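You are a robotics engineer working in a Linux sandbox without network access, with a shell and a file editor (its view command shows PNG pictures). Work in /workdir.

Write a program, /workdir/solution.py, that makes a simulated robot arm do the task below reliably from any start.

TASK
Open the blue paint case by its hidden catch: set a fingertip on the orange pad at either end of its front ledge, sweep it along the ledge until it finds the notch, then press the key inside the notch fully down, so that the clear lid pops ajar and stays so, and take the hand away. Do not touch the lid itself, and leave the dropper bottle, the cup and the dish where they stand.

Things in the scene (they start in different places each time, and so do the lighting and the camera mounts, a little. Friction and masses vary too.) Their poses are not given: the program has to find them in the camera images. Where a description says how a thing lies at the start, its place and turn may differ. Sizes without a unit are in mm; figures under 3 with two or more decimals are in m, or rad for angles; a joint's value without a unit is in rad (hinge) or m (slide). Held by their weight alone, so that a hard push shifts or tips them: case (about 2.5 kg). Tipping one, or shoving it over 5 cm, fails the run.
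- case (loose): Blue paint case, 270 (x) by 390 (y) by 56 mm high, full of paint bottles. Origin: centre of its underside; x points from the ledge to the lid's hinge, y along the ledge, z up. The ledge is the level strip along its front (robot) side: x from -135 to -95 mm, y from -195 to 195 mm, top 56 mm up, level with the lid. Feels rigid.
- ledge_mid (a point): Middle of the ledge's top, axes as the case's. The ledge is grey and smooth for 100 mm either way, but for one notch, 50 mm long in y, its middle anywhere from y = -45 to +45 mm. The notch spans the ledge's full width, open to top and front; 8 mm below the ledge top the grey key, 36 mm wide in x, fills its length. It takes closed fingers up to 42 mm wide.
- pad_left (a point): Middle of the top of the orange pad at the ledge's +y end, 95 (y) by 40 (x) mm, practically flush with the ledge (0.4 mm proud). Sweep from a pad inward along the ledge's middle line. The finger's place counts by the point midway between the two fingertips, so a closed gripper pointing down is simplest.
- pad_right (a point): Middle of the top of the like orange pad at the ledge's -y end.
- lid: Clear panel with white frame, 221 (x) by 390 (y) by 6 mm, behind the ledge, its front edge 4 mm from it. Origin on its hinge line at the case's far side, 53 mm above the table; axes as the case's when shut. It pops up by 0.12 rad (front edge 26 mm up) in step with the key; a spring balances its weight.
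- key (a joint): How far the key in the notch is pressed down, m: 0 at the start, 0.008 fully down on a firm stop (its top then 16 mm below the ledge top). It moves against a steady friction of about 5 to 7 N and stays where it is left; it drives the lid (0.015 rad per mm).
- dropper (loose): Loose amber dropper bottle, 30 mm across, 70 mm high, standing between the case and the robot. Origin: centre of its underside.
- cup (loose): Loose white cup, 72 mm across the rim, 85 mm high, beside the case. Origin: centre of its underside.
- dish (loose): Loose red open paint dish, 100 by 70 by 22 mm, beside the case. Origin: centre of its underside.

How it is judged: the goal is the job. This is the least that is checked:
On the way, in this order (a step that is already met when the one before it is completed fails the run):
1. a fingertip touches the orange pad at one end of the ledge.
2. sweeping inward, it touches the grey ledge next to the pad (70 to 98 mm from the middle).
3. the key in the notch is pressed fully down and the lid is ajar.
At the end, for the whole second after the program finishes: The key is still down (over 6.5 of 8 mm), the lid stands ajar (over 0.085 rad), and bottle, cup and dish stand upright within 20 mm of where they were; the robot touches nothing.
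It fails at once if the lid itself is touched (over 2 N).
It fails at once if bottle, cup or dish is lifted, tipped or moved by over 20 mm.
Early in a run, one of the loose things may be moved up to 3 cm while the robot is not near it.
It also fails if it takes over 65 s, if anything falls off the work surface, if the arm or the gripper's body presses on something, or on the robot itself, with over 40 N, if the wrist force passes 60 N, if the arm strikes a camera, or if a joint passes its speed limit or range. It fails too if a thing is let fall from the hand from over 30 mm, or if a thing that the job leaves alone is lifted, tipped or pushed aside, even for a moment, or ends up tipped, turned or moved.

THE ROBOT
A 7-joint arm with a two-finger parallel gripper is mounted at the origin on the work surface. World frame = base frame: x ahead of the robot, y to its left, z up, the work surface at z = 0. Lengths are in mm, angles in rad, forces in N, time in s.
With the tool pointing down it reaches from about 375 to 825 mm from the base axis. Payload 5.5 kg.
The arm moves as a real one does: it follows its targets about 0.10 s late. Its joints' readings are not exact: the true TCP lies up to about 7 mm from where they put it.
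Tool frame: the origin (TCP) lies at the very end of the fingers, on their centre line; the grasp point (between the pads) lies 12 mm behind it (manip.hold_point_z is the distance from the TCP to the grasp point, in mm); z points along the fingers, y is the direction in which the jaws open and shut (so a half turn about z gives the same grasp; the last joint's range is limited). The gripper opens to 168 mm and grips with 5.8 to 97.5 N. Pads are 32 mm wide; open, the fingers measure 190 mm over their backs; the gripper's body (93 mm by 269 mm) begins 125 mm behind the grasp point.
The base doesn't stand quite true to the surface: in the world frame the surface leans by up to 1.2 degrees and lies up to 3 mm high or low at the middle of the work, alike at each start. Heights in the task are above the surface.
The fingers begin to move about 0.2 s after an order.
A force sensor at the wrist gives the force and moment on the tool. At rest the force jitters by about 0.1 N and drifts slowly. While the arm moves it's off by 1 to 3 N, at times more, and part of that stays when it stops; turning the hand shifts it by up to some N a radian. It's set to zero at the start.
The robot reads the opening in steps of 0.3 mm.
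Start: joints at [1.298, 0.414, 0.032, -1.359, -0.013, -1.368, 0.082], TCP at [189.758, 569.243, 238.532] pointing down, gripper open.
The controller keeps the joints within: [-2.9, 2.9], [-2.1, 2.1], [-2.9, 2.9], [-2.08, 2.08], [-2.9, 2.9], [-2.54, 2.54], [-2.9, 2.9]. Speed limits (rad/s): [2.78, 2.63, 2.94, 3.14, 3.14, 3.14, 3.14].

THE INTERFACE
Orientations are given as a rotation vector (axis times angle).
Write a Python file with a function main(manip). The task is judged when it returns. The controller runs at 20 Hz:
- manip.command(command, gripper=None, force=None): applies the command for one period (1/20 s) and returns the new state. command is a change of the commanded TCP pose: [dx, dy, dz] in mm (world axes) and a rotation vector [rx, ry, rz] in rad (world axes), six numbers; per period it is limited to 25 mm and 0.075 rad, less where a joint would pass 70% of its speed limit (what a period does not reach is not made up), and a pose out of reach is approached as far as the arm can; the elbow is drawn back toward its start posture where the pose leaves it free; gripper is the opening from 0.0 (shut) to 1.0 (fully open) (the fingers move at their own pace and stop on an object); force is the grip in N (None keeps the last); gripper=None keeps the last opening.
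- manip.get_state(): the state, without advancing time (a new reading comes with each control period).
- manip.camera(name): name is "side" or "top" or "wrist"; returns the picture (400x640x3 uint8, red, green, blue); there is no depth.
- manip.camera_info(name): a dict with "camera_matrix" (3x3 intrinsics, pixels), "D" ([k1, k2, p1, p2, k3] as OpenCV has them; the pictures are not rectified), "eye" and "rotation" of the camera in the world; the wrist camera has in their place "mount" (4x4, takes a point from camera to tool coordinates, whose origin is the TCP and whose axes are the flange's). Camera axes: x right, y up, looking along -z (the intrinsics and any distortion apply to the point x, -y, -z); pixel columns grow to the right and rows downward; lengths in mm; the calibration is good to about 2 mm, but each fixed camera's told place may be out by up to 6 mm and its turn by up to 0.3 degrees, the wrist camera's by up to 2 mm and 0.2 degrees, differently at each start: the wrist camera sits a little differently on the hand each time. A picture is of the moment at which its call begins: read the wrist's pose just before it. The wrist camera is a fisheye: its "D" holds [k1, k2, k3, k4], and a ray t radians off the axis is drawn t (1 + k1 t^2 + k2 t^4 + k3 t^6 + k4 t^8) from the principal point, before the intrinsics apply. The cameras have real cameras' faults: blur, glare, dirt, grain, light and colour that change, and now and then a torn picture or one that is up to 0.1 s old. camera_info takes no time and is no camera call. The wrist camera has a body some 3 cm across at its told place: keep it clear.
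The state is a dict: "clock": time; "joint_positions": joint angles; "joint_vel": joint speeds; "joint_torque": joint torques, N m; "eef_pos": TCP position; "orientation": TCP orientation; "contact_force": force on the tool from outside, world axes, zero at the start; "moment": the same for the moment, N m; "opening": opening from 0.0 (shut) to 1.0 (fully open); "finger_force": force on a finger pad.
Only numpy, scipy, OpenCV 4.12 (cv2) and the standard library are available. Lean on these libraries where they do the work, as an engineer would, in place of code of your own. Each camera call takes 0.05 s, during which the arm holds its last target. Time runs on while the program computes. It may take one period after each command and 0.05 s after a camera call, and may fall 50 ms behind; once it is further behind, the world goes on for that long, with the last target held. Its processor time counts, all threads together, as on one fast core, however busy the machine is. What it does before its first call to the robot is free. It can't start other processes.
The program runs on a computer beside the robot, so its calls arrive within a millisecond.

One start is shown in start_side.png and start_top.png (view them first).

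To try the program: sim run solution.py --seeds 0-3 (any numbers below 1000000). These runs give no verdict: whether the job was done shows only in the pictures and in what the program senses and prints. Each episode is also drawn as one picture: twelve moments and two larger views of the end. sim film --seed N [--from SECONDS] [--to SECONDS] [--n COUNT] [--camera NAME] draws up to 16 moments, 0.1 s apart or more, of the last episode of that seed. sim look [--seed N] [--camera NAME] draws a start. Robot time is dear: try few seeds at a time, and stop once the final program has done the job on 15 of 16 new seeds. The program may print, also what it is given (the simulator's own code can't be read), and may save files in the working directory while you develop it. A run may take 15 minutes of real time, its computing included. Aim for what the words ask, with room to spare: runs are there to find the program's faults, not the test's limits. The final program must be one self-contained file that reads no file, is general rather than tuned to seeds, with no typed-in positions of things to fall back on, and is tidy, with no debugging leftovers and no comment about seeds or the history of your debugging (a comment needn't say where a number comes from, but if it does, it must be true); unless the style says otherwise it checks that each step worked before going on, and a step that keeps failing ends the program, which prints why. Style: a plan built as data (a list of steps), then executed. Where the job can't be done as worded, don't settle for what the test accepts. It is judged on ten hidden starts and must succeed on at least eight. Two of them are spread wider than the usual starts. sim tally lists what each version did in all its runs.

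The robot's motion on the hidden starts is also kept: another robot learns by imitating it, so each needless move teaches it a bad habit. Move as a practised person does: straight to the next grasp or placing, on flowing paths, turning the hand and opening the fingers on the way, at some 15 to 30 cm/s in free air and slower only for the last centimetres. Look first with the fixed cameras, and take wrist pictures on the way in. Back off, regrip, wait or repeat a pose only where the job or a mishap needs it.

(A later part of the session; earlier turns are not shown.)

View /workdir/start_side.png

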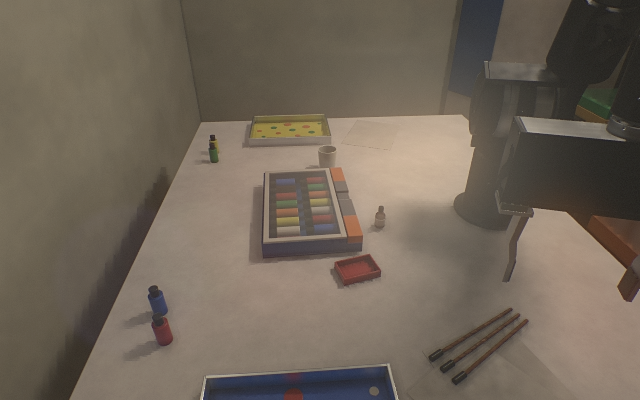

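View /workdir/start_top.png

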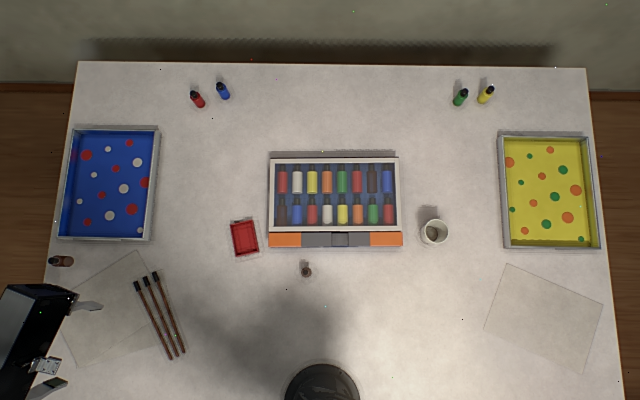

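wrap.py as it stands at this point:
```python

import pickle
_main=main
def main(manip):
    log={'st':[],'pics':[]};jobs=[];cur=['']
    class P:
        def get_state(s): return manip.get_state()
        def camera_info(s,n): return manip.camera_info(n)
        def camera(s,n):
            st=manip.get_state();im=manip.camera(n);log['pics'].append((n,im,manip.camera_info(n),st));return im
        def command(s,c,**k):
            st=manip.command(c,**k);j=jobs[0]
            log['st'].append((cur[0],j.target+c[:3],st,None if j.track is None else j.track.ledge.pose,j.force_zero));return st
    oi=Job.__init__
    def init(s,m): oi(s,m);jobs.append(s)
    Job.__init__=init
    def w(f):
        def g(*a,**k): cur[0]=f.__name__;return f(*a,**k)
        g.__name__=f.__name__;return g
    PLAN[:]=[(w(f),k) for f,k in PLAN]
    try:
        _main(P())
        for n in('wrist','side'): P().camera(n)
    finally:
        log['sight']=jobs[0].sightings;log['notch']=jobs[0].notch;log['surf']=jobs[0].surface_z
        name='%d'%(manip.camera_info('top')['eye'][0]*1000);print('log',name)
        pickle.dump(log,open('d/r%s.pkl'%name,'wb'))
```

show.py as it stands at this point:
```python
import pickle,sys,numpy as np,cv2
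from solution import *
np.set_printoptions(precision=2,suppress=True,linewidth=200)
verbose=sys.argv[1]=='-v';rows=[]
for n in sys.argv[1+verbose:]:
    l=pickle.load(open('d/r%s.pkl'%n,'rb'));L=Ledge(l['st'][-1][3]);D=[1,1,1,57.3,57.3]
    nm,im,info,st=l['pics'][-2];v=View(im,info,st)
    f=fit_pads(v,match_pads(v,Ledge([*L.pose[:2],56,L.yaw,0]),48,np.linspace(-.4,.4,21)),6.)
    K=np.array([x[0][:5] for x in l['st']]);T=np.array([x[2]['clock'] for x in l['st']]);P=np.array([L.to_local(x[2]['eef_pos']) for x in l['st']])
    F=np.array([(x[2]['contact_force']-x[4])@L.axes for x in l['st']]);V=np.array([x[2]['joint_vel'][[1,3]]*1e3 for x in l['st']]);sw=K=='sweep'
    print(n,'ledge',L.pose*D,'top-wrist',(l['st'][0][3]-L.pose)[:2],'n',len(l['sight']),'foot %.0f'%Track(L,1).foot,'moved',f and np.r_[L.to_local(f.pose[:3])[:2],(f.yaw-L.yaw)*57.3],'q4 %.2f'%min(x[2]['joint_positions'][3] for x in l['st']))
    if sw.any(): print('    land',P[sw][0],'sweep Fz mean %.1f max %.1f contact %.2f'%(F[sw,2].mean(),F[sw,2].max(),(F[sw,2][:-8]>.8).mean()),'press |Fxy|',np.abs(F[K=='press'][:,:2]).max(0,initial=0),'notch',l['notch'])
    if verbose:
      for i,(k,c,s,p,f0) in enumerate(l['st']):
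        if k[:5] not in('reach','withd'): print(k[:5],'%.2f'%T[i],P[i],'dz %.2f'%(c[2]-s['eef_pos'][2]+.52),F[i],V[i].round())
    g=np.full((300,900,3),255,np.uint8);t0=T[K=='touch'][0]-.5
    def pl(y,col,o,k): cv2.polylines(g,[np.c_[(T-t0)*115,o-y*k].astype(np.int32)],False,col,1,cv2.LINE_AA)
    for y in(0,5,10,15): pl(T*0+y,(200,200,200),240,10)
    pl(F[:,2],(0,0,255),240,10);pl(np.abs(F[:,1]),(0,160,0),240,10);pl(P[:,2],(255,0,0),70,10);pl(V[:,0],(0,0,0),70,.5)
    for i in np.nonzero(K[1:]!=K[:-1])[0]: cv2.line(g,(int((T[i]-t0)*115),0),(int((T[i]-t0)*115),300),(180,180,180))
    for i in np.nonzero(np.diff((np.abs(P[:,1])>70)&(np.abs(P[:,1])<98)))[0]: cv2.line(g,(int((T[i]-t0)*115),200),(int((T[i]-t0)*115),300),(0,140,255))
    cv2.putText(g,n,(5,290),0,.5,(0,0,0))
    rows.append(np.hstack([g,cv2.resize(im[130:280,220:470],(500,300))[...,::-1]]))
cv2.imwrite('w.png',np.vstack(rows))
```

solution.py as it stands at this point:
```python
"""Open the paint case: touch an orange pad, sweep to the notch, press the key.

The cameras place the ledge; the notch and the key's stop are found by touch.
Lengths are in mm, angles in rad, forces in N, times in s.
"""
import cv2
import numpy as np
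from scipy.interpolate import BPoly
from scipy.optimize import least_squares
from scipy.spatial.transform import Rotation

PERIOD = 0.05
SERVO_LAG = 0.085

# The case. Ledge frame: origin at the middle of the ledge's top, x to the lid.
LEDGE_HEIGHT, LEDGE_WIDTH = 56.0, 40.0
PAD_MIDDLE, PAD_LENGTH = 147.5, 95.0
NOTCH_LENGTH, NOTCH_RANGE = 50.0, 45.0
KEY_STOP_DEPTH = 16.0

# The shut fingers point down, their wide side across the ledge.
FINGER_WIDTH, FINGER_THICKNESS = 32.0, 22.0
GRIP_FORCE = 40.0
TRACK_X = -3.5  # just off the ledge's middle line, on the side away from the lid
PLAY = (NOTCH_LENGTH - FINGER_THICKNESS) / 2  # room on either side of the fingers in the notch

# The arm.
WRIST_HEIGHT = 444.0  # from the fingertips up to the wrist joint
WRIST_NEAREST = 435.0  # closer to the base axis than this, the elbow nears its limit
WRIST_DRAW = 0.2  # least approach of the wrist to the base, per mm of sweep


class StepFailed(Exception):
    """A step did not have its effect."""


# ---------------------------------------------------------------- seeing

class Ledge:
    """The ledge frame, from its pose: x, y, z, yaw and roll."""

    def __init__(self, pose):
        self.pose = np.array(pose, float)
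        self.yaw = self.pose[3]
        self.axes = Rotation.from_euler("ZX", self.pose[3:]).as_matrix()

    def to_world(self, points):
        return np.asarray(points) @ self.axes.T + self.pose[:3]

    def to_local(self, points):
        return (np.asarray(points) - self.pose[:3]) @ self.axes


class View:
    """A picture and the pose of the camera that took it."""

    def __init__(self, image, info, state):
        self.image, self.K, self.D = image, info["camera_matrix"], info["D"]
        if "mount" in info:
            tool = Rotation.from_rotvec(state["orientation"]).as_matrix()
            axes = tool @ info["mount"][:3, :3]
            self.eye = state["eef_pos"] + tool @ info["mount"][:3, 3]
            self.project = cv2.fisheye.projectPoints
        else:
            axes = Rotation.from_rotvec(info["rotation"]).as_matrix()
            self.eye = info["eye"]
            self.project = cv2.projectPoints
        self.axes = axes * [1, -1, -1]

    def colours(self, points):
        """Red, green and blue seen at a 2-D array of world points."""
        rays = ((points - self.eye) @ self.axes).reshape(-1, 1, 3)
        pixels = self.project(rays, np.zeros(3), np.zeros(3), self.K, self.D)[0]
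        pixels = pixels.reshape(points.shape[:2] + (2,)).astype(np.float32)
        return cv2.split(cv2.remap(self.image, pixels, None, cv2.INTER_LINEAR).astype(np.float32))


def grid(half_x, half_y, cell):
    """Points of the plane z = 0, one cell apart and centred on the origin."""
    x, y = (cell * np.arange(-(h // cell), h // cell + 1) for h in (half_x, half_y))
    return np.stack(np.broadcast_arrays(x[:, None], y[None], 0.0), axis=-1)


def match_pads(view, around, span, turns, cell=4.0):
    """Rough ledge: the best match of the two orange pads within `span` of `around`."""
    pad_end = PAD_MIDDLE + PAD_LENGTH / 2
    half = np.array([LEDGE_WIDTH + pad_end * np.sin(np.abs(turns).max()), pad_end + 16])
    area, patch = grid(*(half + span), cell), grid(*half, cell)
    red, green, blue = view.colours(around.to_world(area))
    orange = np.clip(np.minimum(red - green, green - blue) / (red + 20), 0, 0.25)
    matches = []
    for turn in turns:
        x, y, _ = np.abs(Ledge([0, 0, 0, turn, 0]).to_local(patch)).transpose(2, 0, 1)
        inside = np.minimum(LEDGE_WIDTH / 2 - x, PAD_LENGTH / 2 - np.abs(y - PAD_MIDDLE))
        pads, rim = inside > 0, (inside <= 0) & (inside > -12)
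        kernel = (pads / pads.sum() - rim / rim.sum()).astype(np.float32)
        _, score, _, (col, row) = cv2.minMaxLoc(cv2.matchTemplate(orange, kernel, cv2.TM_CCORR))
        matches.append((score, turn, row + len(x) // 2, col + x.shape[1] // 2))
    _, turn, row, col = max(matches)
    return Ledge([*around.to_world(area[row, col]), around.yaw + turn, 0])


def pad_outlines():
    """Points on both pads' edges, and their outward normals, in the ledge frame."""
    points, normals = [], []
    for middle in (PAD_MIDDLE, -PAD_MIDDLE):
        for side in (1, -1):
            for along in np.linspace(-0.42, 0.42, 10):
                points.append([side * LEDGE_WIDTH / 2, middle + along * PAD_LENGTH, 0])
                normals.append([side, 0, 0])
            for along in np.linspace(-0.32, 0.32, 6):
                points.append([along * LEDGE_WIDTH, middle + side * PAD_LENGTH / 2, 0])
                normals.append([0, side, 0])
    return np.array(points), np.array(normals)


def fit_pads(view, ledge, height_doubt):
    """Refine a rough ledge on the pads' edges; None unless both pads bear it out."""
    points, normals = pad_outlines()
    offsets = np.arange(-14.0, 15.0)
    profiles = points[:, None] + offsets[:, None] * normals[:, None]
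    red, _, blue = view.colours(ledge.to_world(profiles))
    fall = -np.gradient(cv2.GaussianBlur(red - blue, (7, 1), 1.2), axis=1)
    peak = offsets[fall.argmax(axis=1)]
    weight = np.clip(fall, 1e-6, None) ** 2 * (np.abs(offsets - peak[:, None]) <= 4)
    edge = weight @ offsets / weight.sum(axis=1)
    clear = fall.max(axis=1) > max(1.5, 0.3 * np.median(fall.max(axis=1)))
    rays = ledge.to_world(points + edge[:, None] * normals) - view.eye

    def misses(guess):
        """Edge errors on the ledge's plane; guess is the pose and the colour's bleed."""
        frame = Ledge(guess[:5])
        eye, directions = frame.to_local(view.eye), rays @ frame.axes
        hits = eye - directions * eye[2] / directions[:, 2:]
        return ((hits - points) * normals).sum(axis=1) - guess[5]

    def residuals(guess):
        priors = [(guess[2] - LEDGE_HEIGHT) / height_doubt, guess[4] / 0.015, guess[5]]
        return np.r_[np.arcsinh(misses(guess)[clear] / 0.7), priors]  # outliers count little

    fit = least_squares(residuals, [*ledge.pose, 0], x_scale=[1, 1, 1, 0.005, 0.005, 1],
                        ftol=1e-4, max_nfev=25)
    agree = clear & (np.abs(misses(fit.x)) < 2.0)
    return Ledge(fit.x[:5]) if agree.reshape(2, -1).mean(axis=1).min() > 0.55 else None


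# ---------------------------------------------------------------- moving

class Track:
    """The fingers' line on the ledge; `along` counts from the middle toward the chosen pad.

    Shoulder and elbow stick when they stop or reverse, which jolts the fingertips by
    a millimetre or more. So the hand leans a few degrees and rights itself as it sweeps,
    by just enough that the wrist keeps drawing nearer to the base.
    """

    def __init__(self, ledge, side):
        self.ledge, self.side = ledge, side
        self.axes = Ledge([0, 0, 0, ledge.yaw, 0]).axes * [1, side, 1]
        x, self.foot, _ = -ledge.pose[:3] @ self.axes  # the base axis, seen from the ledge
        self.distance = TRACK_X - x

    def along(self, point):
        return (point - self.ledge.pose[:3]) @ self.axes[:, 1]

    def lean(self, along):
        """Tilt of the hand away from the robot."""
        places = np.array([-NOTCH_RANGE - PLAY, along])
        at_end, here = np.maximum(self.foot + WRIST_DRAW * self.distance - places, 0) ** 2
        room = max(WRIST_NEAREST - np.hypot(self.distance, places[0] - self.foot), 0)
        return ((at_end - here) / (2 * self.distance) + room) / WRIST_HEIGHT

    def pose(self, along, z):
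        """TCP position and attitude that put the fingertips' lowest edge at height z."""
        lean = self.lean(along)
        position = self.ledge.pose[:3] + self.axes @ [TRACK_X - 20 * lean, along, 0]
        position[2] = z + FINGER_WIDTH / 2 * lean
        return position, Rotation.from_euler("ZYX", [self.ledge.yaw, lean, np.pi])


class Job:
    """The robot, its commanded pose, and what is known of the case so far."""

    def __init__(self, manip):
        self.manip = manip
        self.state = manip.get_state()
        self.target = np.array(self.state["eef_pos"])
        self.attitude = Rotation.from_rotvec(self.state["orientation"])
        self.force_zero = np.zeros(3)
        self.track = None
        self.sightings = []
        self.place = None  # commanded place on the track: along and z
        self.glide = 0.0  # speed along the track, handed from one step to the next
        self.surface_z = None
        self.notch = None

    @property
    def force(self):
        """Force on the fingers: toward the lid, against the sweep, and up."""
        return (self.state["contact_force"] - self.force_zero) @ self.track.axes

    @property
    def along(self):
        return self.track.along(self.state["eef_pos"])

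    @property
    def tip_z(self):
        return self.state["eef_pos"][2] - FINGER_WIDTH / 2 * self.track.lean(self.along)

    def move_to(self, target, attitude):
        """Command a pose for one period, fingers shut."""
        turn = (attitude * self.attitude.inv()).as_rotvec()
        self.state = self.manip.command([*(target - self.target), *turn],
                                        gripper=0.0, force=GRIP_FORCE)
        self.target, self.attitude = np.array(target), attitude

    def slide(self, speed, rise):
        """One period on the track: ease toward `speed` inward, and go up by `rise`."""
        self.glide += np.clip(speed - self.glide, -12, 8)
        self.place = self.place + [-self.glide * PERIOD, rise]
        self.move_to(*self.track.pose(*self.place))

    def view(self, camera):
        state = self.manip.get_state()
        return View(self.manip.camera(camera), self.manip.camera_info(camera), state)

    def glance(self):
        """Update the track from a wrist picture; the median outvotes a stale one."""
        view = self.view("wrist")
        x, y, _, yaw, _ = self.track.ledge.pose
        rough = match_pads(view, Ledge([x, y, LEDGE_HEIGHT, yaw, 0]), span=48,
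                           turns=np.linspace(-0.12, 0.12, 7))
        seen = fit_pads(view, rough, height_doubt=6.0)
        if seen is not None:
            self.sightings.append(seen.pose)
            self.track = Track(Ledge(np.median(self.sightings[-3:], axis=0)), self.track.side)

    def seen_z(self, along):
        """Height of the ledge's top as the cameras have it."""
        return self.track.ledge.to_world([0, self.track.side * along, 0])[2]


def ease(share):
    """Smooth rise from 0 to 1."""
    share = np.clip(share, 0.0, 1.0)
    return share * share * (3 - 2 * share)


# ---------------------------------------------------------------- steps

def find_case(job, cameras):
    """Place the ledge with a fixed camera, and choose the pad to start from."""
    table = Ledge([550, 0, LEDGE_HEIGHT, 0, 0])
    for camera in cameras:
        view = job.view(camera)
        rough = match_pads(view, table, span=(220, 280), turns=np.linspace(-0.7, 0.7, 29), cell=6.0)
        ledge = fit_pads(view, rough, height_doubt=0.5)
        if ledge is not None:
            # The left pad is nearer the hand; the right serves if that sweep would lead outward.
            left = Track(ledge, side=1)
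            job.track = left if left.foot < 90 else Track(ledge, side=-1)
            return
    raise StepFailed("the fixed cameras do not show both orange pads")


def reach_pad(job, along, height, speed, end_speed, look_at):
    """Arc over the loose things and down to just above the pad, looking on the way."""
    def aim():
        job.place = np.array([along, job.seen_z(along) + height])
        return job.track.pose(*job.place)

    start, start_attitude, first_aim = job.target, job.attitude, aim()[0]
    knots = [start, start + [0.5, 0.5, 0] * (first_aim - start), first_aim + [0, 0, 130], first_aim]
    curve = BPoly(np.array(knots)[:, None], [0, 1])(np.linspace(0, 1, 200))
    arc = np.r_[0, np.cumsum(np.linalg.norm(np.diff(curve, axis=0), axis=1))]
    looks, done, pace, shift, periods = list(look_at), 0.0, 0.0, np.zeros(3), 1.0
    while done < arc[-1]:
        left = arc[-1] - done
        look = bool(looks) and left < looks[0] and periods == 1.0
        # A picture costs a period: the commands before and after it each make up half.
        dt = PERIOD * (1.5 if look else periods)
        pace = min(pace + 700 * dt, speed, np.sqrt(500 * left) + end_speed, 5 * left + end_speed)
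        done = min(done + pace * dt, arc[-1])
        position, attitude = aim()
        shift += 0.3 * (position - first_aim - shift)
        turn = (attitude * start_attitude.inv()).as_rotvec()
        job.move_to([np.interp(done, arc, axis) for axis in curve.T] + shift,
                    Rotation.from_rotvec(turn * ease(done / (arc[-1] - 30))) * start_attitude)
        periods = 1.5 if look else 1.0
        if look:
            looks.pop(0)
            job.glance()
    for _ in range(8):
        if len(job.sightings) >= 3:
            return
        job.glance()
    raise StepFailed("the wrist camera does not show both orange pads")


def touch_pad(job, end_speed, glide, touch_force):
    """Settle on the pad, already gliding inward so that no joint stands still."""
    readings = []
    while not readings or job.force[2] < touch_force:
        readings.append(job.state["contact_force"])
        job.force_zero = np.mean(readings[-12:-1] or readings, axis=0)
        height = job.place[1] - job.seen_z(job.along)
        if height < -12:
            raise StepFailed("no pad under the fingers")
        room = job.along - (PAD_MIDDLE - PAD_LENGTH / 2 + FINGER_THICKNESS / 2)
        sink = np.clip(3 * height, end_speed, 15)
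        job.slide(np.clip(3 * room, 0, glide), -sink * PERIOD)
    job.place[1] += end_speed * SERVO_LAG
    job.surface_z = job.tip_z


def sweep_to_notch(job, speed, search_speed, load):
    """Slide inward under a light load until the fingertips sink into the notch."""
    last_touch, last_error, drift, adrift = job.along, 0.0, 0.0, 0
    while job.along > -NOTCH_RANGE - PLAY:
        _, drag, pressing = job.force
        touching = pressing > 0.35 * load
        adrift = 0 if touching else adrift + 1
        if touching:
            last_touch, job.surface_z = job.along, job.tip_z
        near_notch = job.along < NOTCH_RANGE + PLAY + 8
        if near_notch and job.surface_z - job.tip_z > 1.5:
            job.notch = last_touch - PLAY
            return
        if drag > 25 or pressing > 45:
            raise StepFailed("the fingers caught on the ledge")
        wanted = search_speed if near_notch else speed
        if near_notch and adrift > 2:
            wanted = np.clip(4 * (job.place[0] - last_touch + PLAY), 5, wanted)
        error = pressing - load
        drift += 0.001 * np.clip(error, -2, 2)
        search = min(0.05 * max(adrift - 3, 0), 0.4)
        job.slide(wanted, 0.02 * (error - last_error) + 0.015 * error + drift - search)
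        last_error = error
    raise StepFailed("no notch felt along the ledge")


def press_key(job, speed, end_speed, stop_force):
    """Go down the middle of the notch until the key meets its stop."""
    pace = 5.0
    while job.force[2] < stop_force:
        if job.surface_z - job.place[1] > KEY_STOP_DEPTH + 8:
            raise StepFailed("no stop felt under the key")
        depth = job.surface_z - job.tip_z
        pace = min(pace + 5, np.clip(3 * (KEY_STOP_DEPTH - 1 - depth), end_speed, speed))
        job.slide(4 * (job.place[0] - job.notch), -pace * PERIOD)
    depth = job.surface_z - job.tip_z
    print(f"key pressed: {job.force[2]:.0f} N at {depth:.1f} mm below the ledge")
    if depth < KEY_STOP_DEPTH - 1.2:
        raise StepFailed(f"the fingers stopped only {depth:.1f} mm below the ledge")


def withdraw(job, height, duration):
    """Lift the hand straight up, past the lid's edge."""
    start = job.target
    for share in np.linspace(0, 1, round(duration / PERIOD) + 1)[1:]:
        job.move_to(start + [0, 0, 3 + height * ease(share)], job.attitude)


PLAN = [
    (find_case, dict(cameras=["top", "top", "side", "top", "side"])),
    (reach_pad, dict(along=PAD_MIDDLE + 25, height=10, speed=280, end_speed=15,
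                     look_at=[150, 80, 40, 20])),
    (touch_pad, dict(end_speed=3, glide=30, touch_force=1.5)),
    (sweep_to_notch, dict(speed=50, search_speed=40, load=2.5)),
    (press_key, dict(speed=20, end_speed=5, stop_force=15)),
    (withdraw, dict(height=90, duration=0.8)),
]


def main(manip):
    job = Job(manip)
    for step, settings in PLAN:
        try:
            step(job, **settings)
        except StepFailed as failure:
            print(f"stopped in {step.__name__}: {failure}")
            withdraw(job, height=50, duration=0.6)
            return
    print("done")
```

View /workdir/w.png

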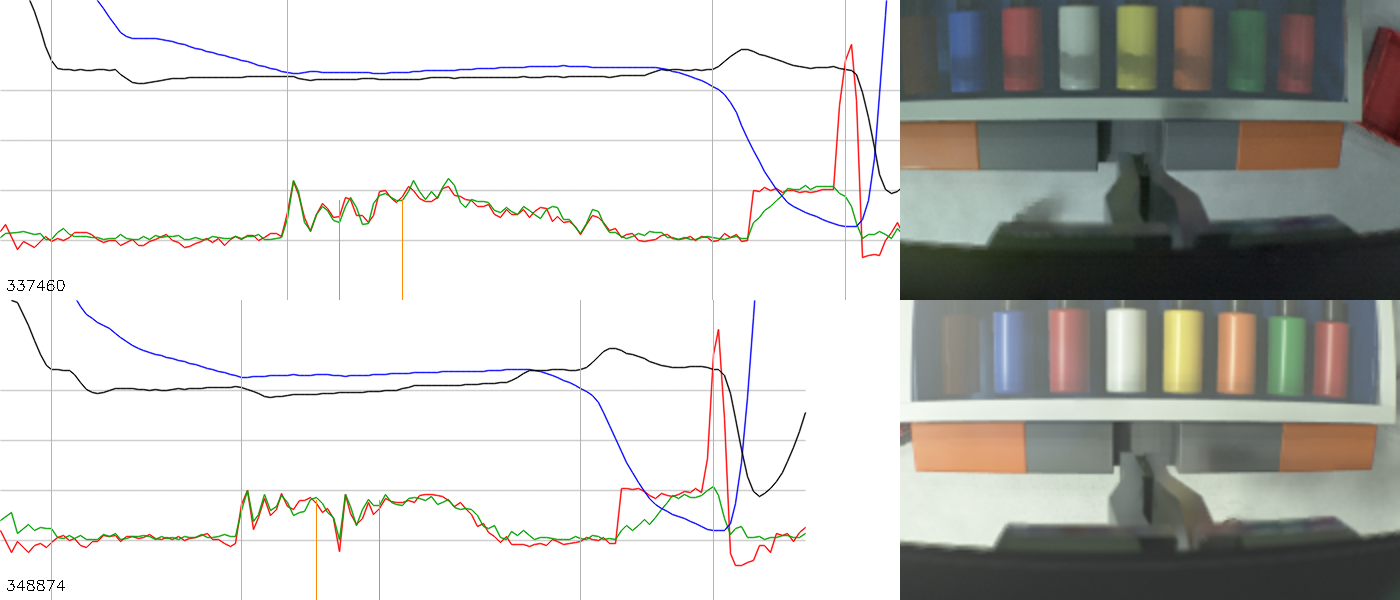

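View /workdir/pics/film_8_1.png

```bash
cd /workdir; python3 - <<'E'
s=open('solution.py').read()
s=s.replace('''KEY_STOP_DEPTH = 16.0
''','''GREY_STRETCH = (70.0, 98.0)  # the grey ledge next to a pad, from the middle
KEY_STOP_DEPTH = 16.0
''').replace('''SERVO_LAG = 0.085
''','''SERVO_LAG = 0.085
ATTEMPTS = 3
''').replace("span=48","span=56")
s=s.replace('''    @property
    def along(self):
        return self.track''','''    @property
    def load(self):
        """How hard the sliding fingertips bear on the ledge: their drag about equals their push."""
        return self.force[1:].mean()

    @property
    def along(self):
        return self.track''')
s=s.replace('''    start, start_attitude, first_aim =''','''    job.sightings, job.glide = [], 0.0
    start, start_attitude, first_aim =''')
s=s[:s.index("def touch_pad")]+'''def touch_pad(job, speed, end_speed, glide, touch_load):
    """Settle on the pad, already gliding inward so that no joint stands still."""
    free_readings, felt = [], 0
    while felt < 2:
        height = job.place[1] - job.seen_z(job.along)
        if height < -12:
            raise StepFailed("no pad under the fingers")
        if felt:
            rise = end_speed * SERVO_LAG  # take back the lead that the command has on the arm
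        else:
            free_readings.append(job.state["contact_force"])
            job.force_zero = np.median(free_readings[-12:], axis=0)
            rise = -np.clip(4 * (height - 0.5), end_speed, speed) * PERIOD
        room = job.along - (PAD_MIDDLE - PAD_LENGTH / 2 + FINGER_THICKNESS / 2)
        job.slide(np.clip(3 * room, 0, glide), rise)
        felt = felt + 1 if job.load > touch_load or job.force[2] > 2 * touch_load else 0
    if abs(job.along - PAD_MIDDLE) > PAD_LENGTH / 2 - 4 or height > 9:
        raise StepFailed("the fingers met something that is not the pad")
    job.surface_z = job.tip_z


def sweep_to_notch(job, speed, search_speed, load):
    """Slide inward until the fingertips sink into the notch.

    The load is kept light: the fingertips grip well, and some 5 N drag the case along.
    """
    last_touch, last_error, slope_rise, adrift, felt_grey = job.along, 0.0, 0.0, 0, False
    while job.along > -NOTCH_RANGE - PLAY:
        if job.load > 0.45 * load:
            last_touch, job.surface_z, adrift = job.along, job.tip_z, 0
            felt_grey |= GREY_STRETCH[0] + 4 < job.along < GREY_STRETCH[1] - 4
        else:
            adrift += 1
        if job.along < GREY_STRETCH[0] and not felt_grey:
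            raise StepFailed("the fingers lost the ledge next to the pad")
        if np.abs(job.force).max() > 35:
            raise StepFailed("the fingers caught on the ledge")
        near_notch = job.along < NOTCH_RANGE + PLAY + 8
        if near_notch and job.surface_z - job.tip_z > 1.2:
            job.notch = last_touch - PLAY
            return
        pace = search_speed if near_notch else speed
        if near_notch and adrift > 2:  # perhaps over the notch: stop short of its far wall
            pace = np.clip(4 * (job.place[0] - last_touch + PLAY), 3, pace)
        error = job.load - load
        slope_rise += 0.002 * np.clip(error, -1.5, 1.5)
        search = np.clip(0.07 * (adrift - 3), 0, 0.6)
        job.slide(pace, 0.02 * (error - last_error) + 0.022 * error + slope_rise - search)
        last_error = error
    raise StepFailed("no notch felt along the ledge")


def press_key(job, speed, end_speed, stop_force):
    """Go down the middle of the notch until the key meets its stop."""
    pace = 10.0
    while job.force[2] < stop_force:
        if job.surface_z - job.place[1] > KEY_STOP_DEPTH + 8:
            raise StepFailed("no stop felt under the key")
        depth = job.surface_z - job.tip_z
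        pace = min(pace + 5, np.clip(4 * (KEY_STOP_DEPTH - 1.5 - depth), end_speed, speed))
        job.slide(4 * (job.place[0] - job.notch), -pace * PERIOD)
    depth = job.surface_z - job.tip_z
    if depth < KEY_STOP_DEPTH - 1.2:
        raise StepFailed(f"the fingers stopped only {depth:.1f} mm below the ledge's top")
    print(f"key on its stop: {job.force[2]:.0f} N at {depth:.1f} mm below the ledge's top")


def lift(job, height, duration):
    """Raise the hand straight up; the first 3 mm come at once, to shed any load."""
    start = job.target
    for share in np.linspace(0, 1, round(duration / PERIOD) + 1)[1:]:
        job.move_to(start + [0, 0, 3 + height * ease(share)], job.attitude)


def withdraw(job, height, duration):
    """Take the hand out of the notch and above the lid's raised edge."""
    lift(job, height, duration)
    if job.tip_z - job.surface_z < height / 2:
        raise StepFailed("the hand did not come clear of the case")


# Each entry: the step, its settings, and the step to go back to if it fails.
PLAN = [
    (find_case, dict(cameras=["top", "top", "side"]), find_case),
    (reach_pad, dict(along=PAD_MIDDLE + 23, height=10, speed=280, end_speed=15,
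                     look_at=[150, 80, 40, 20]), reach_pad),
    (touch_pad, dict(speed=15, end_speed=3.5, glide=25, touch_load=1.4), reach_pad),
    (sweep_to_notch, dict(speed=55, search_speed=45, load=2.4), reach_pad),
    (press_key, dict(speed=22, end_speed=5, stop_force=15), reach_pad),
    (withdraw, dict(height=90, duration=0.8), withdraw),
]


def main(manip):
    job = Job(manip)
    steps = [entry[0] for entry in PLAN]
    index = failures = 0
    while index < len(PLAN):
        step, settings, fallback = PLAN[index]
        try:
            step(job, **settings)
            index += 1
        except StepFailed as failure:
            print(f"{step.__name__} failed: {failure}")
            if fallback is reach_pad:
                lift(job, height=60, duration=0.6)
            failures += 1
            if failures == ATTEMPTS:
                print("giving up")
                return
            index = steps.index(fallback)
    print("the case is open")
'''
open('solution.py','w').write(s)
w=open('wrap.py').read().replace("    PLAN[:]=[(w(f),k) for f,k in PLAN]\n","    for f,k,b in PLAN: globals()[f.__name__]=w(f)\n    PLAN[:]=[(globals()[f.__name__],k,globals()[b.__name__]) for f,k,b in PLAN]\n")
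open('wrap.py','w').write(w)
E
sed -i "s/'notch',l\['notch'\])/'notch',l['notch'],'bias',F[sw][-6:].mean(0))/" show.py
cat solution.py wrap.py > dev.py; sim run dev.py --seeds 3-6 | tee o.txt; python3 show.py $(awk '/ log /{print $2}' o.txt)
```

View /workdir/w.png

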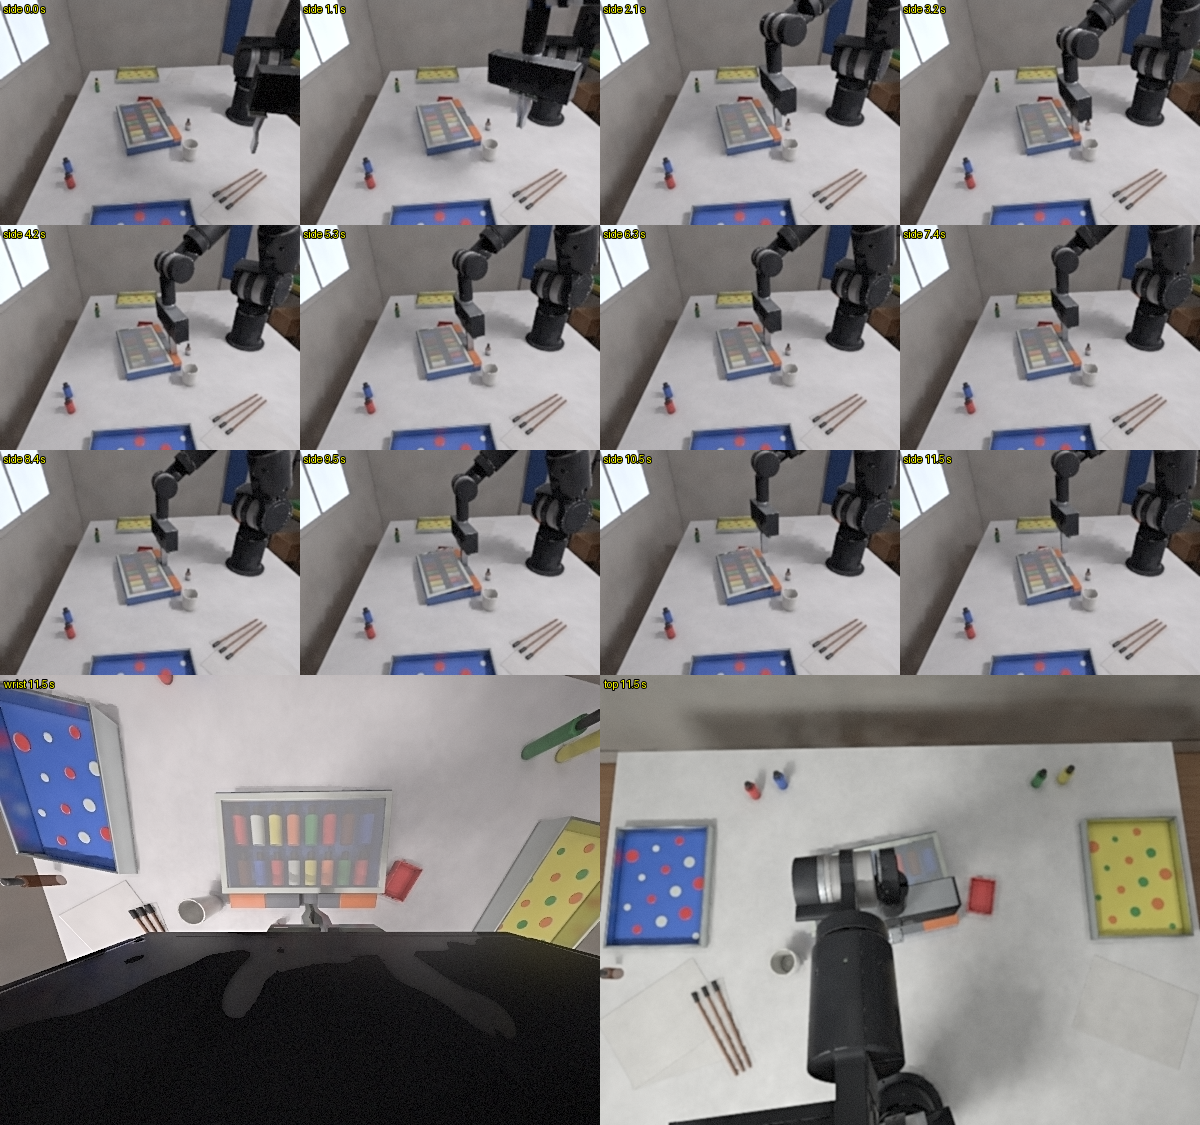

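```text
seed 3: ran (11.35 s)
  peaks (forces smoothed over 0.04 s; joint_speed as a share of its limit): {'wrist_N': 18.42, 'joint_speed': 0.31}
  printed:
    key on its stop: 16 N at 16.6 mm below the ledge's top
    the case is open
    log 361900
seed 4: ran (10.35 s)
  peaks (forces smoothed over 0.04 s; joint_speed as a share of its limit): {'wrist_N': 19.06, 'joint_speed': 0.18}
  printed:
    key on its stop: 17 N at 15.9 mm below the ledge's top
    the case is open
    log 338505
seed 5: ran (11.55 s)
  peaks (forces smoothed over 0.04 s; joint_speed as a share of its limit): {'wrist_N': 19.1, 'joint_speed': 0.21}
  printed:
    key on its stop: 18 N at 15.8 mm below the ledge's top
    the case is open
    log 347439
seed 6: ran (10.2 s)
  peaks (forces smoothed over 0.04 s; joint_speed as a share of its limit): {'wrist_N': 18.26, 'joint_speed': 0.22}
  printed:
    key on its stop: 17 N at 16.0 mm below the ledge's top
    the case is open
    log 374598
seed 3 drawn, picture: /workdir/pics/film_12_3.png
seed 4 drawn, picture: /workdir/pics/film_12_4.png
seed 5 drawn, picture: /workdir/pics/film_12_5.png
seed 6 drawn, picture: /workdir/pics/film_12_6.png
4 run
361900 ledge [ 475.02 -136.05   60.71    2.69   -1.37] top-wrist [-3.79 -3.35] n 4 foot 158 moved [ 0.63  0.94 -0.11] q4 -1.91
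    land [  -4.05 -126.89   -0.91] sweep Fz mean 1.1 max 5.9 contact 0.67 press |Fxy| [3.88 3.92] notch 38.731367305607435 bias [-0.39 -0.05 -0.03]
338505 ledge [560.69  24.61  55.88 -10.05   0.11] top-wrist [-13.57  -2.89] n 4 foot -122 moved [-1.91 -1.05  0.14] q4 -1.69
    land [ -3.18 136.86  -0.06] sweep Fz mean 2.2 max 4.9 contact 0.89 press |Fxy| [3.59 0.82] notch 15.681805402737261 bias [ 0.29 -0.14  0.15]
347439 ledge [495.98 146.51  54.07  -4.98   0.04] top-wrist [-8.18 -3.13] n 4 foot -189 moved [-0.47 -3.1   0.22] q4 -1.86
    land [ -3.18 133.95  -0.63] sweep Fz mean 2.4 max 11.6 contact 0.86 press |Fxy| [2.31 7.28] notch -41.54985425068959 bias [0.07 0.39 0.29]
374598 ledge [444.21 -85.95  59.17  -2.71   0.1 ] top-wrist [-9.12 -4.58] n 4 foot 65 moved [-1.95 -1.86  0.01] q4 -1.89
    land [ -5.52 117.71  -1.25] sweep Fz mean 2.0 max 5.3 contact 0.72 press |Fxy| [1.78 5.04] notch 47.06696258193561 bias [0.13 0.15 0.2 ]
```

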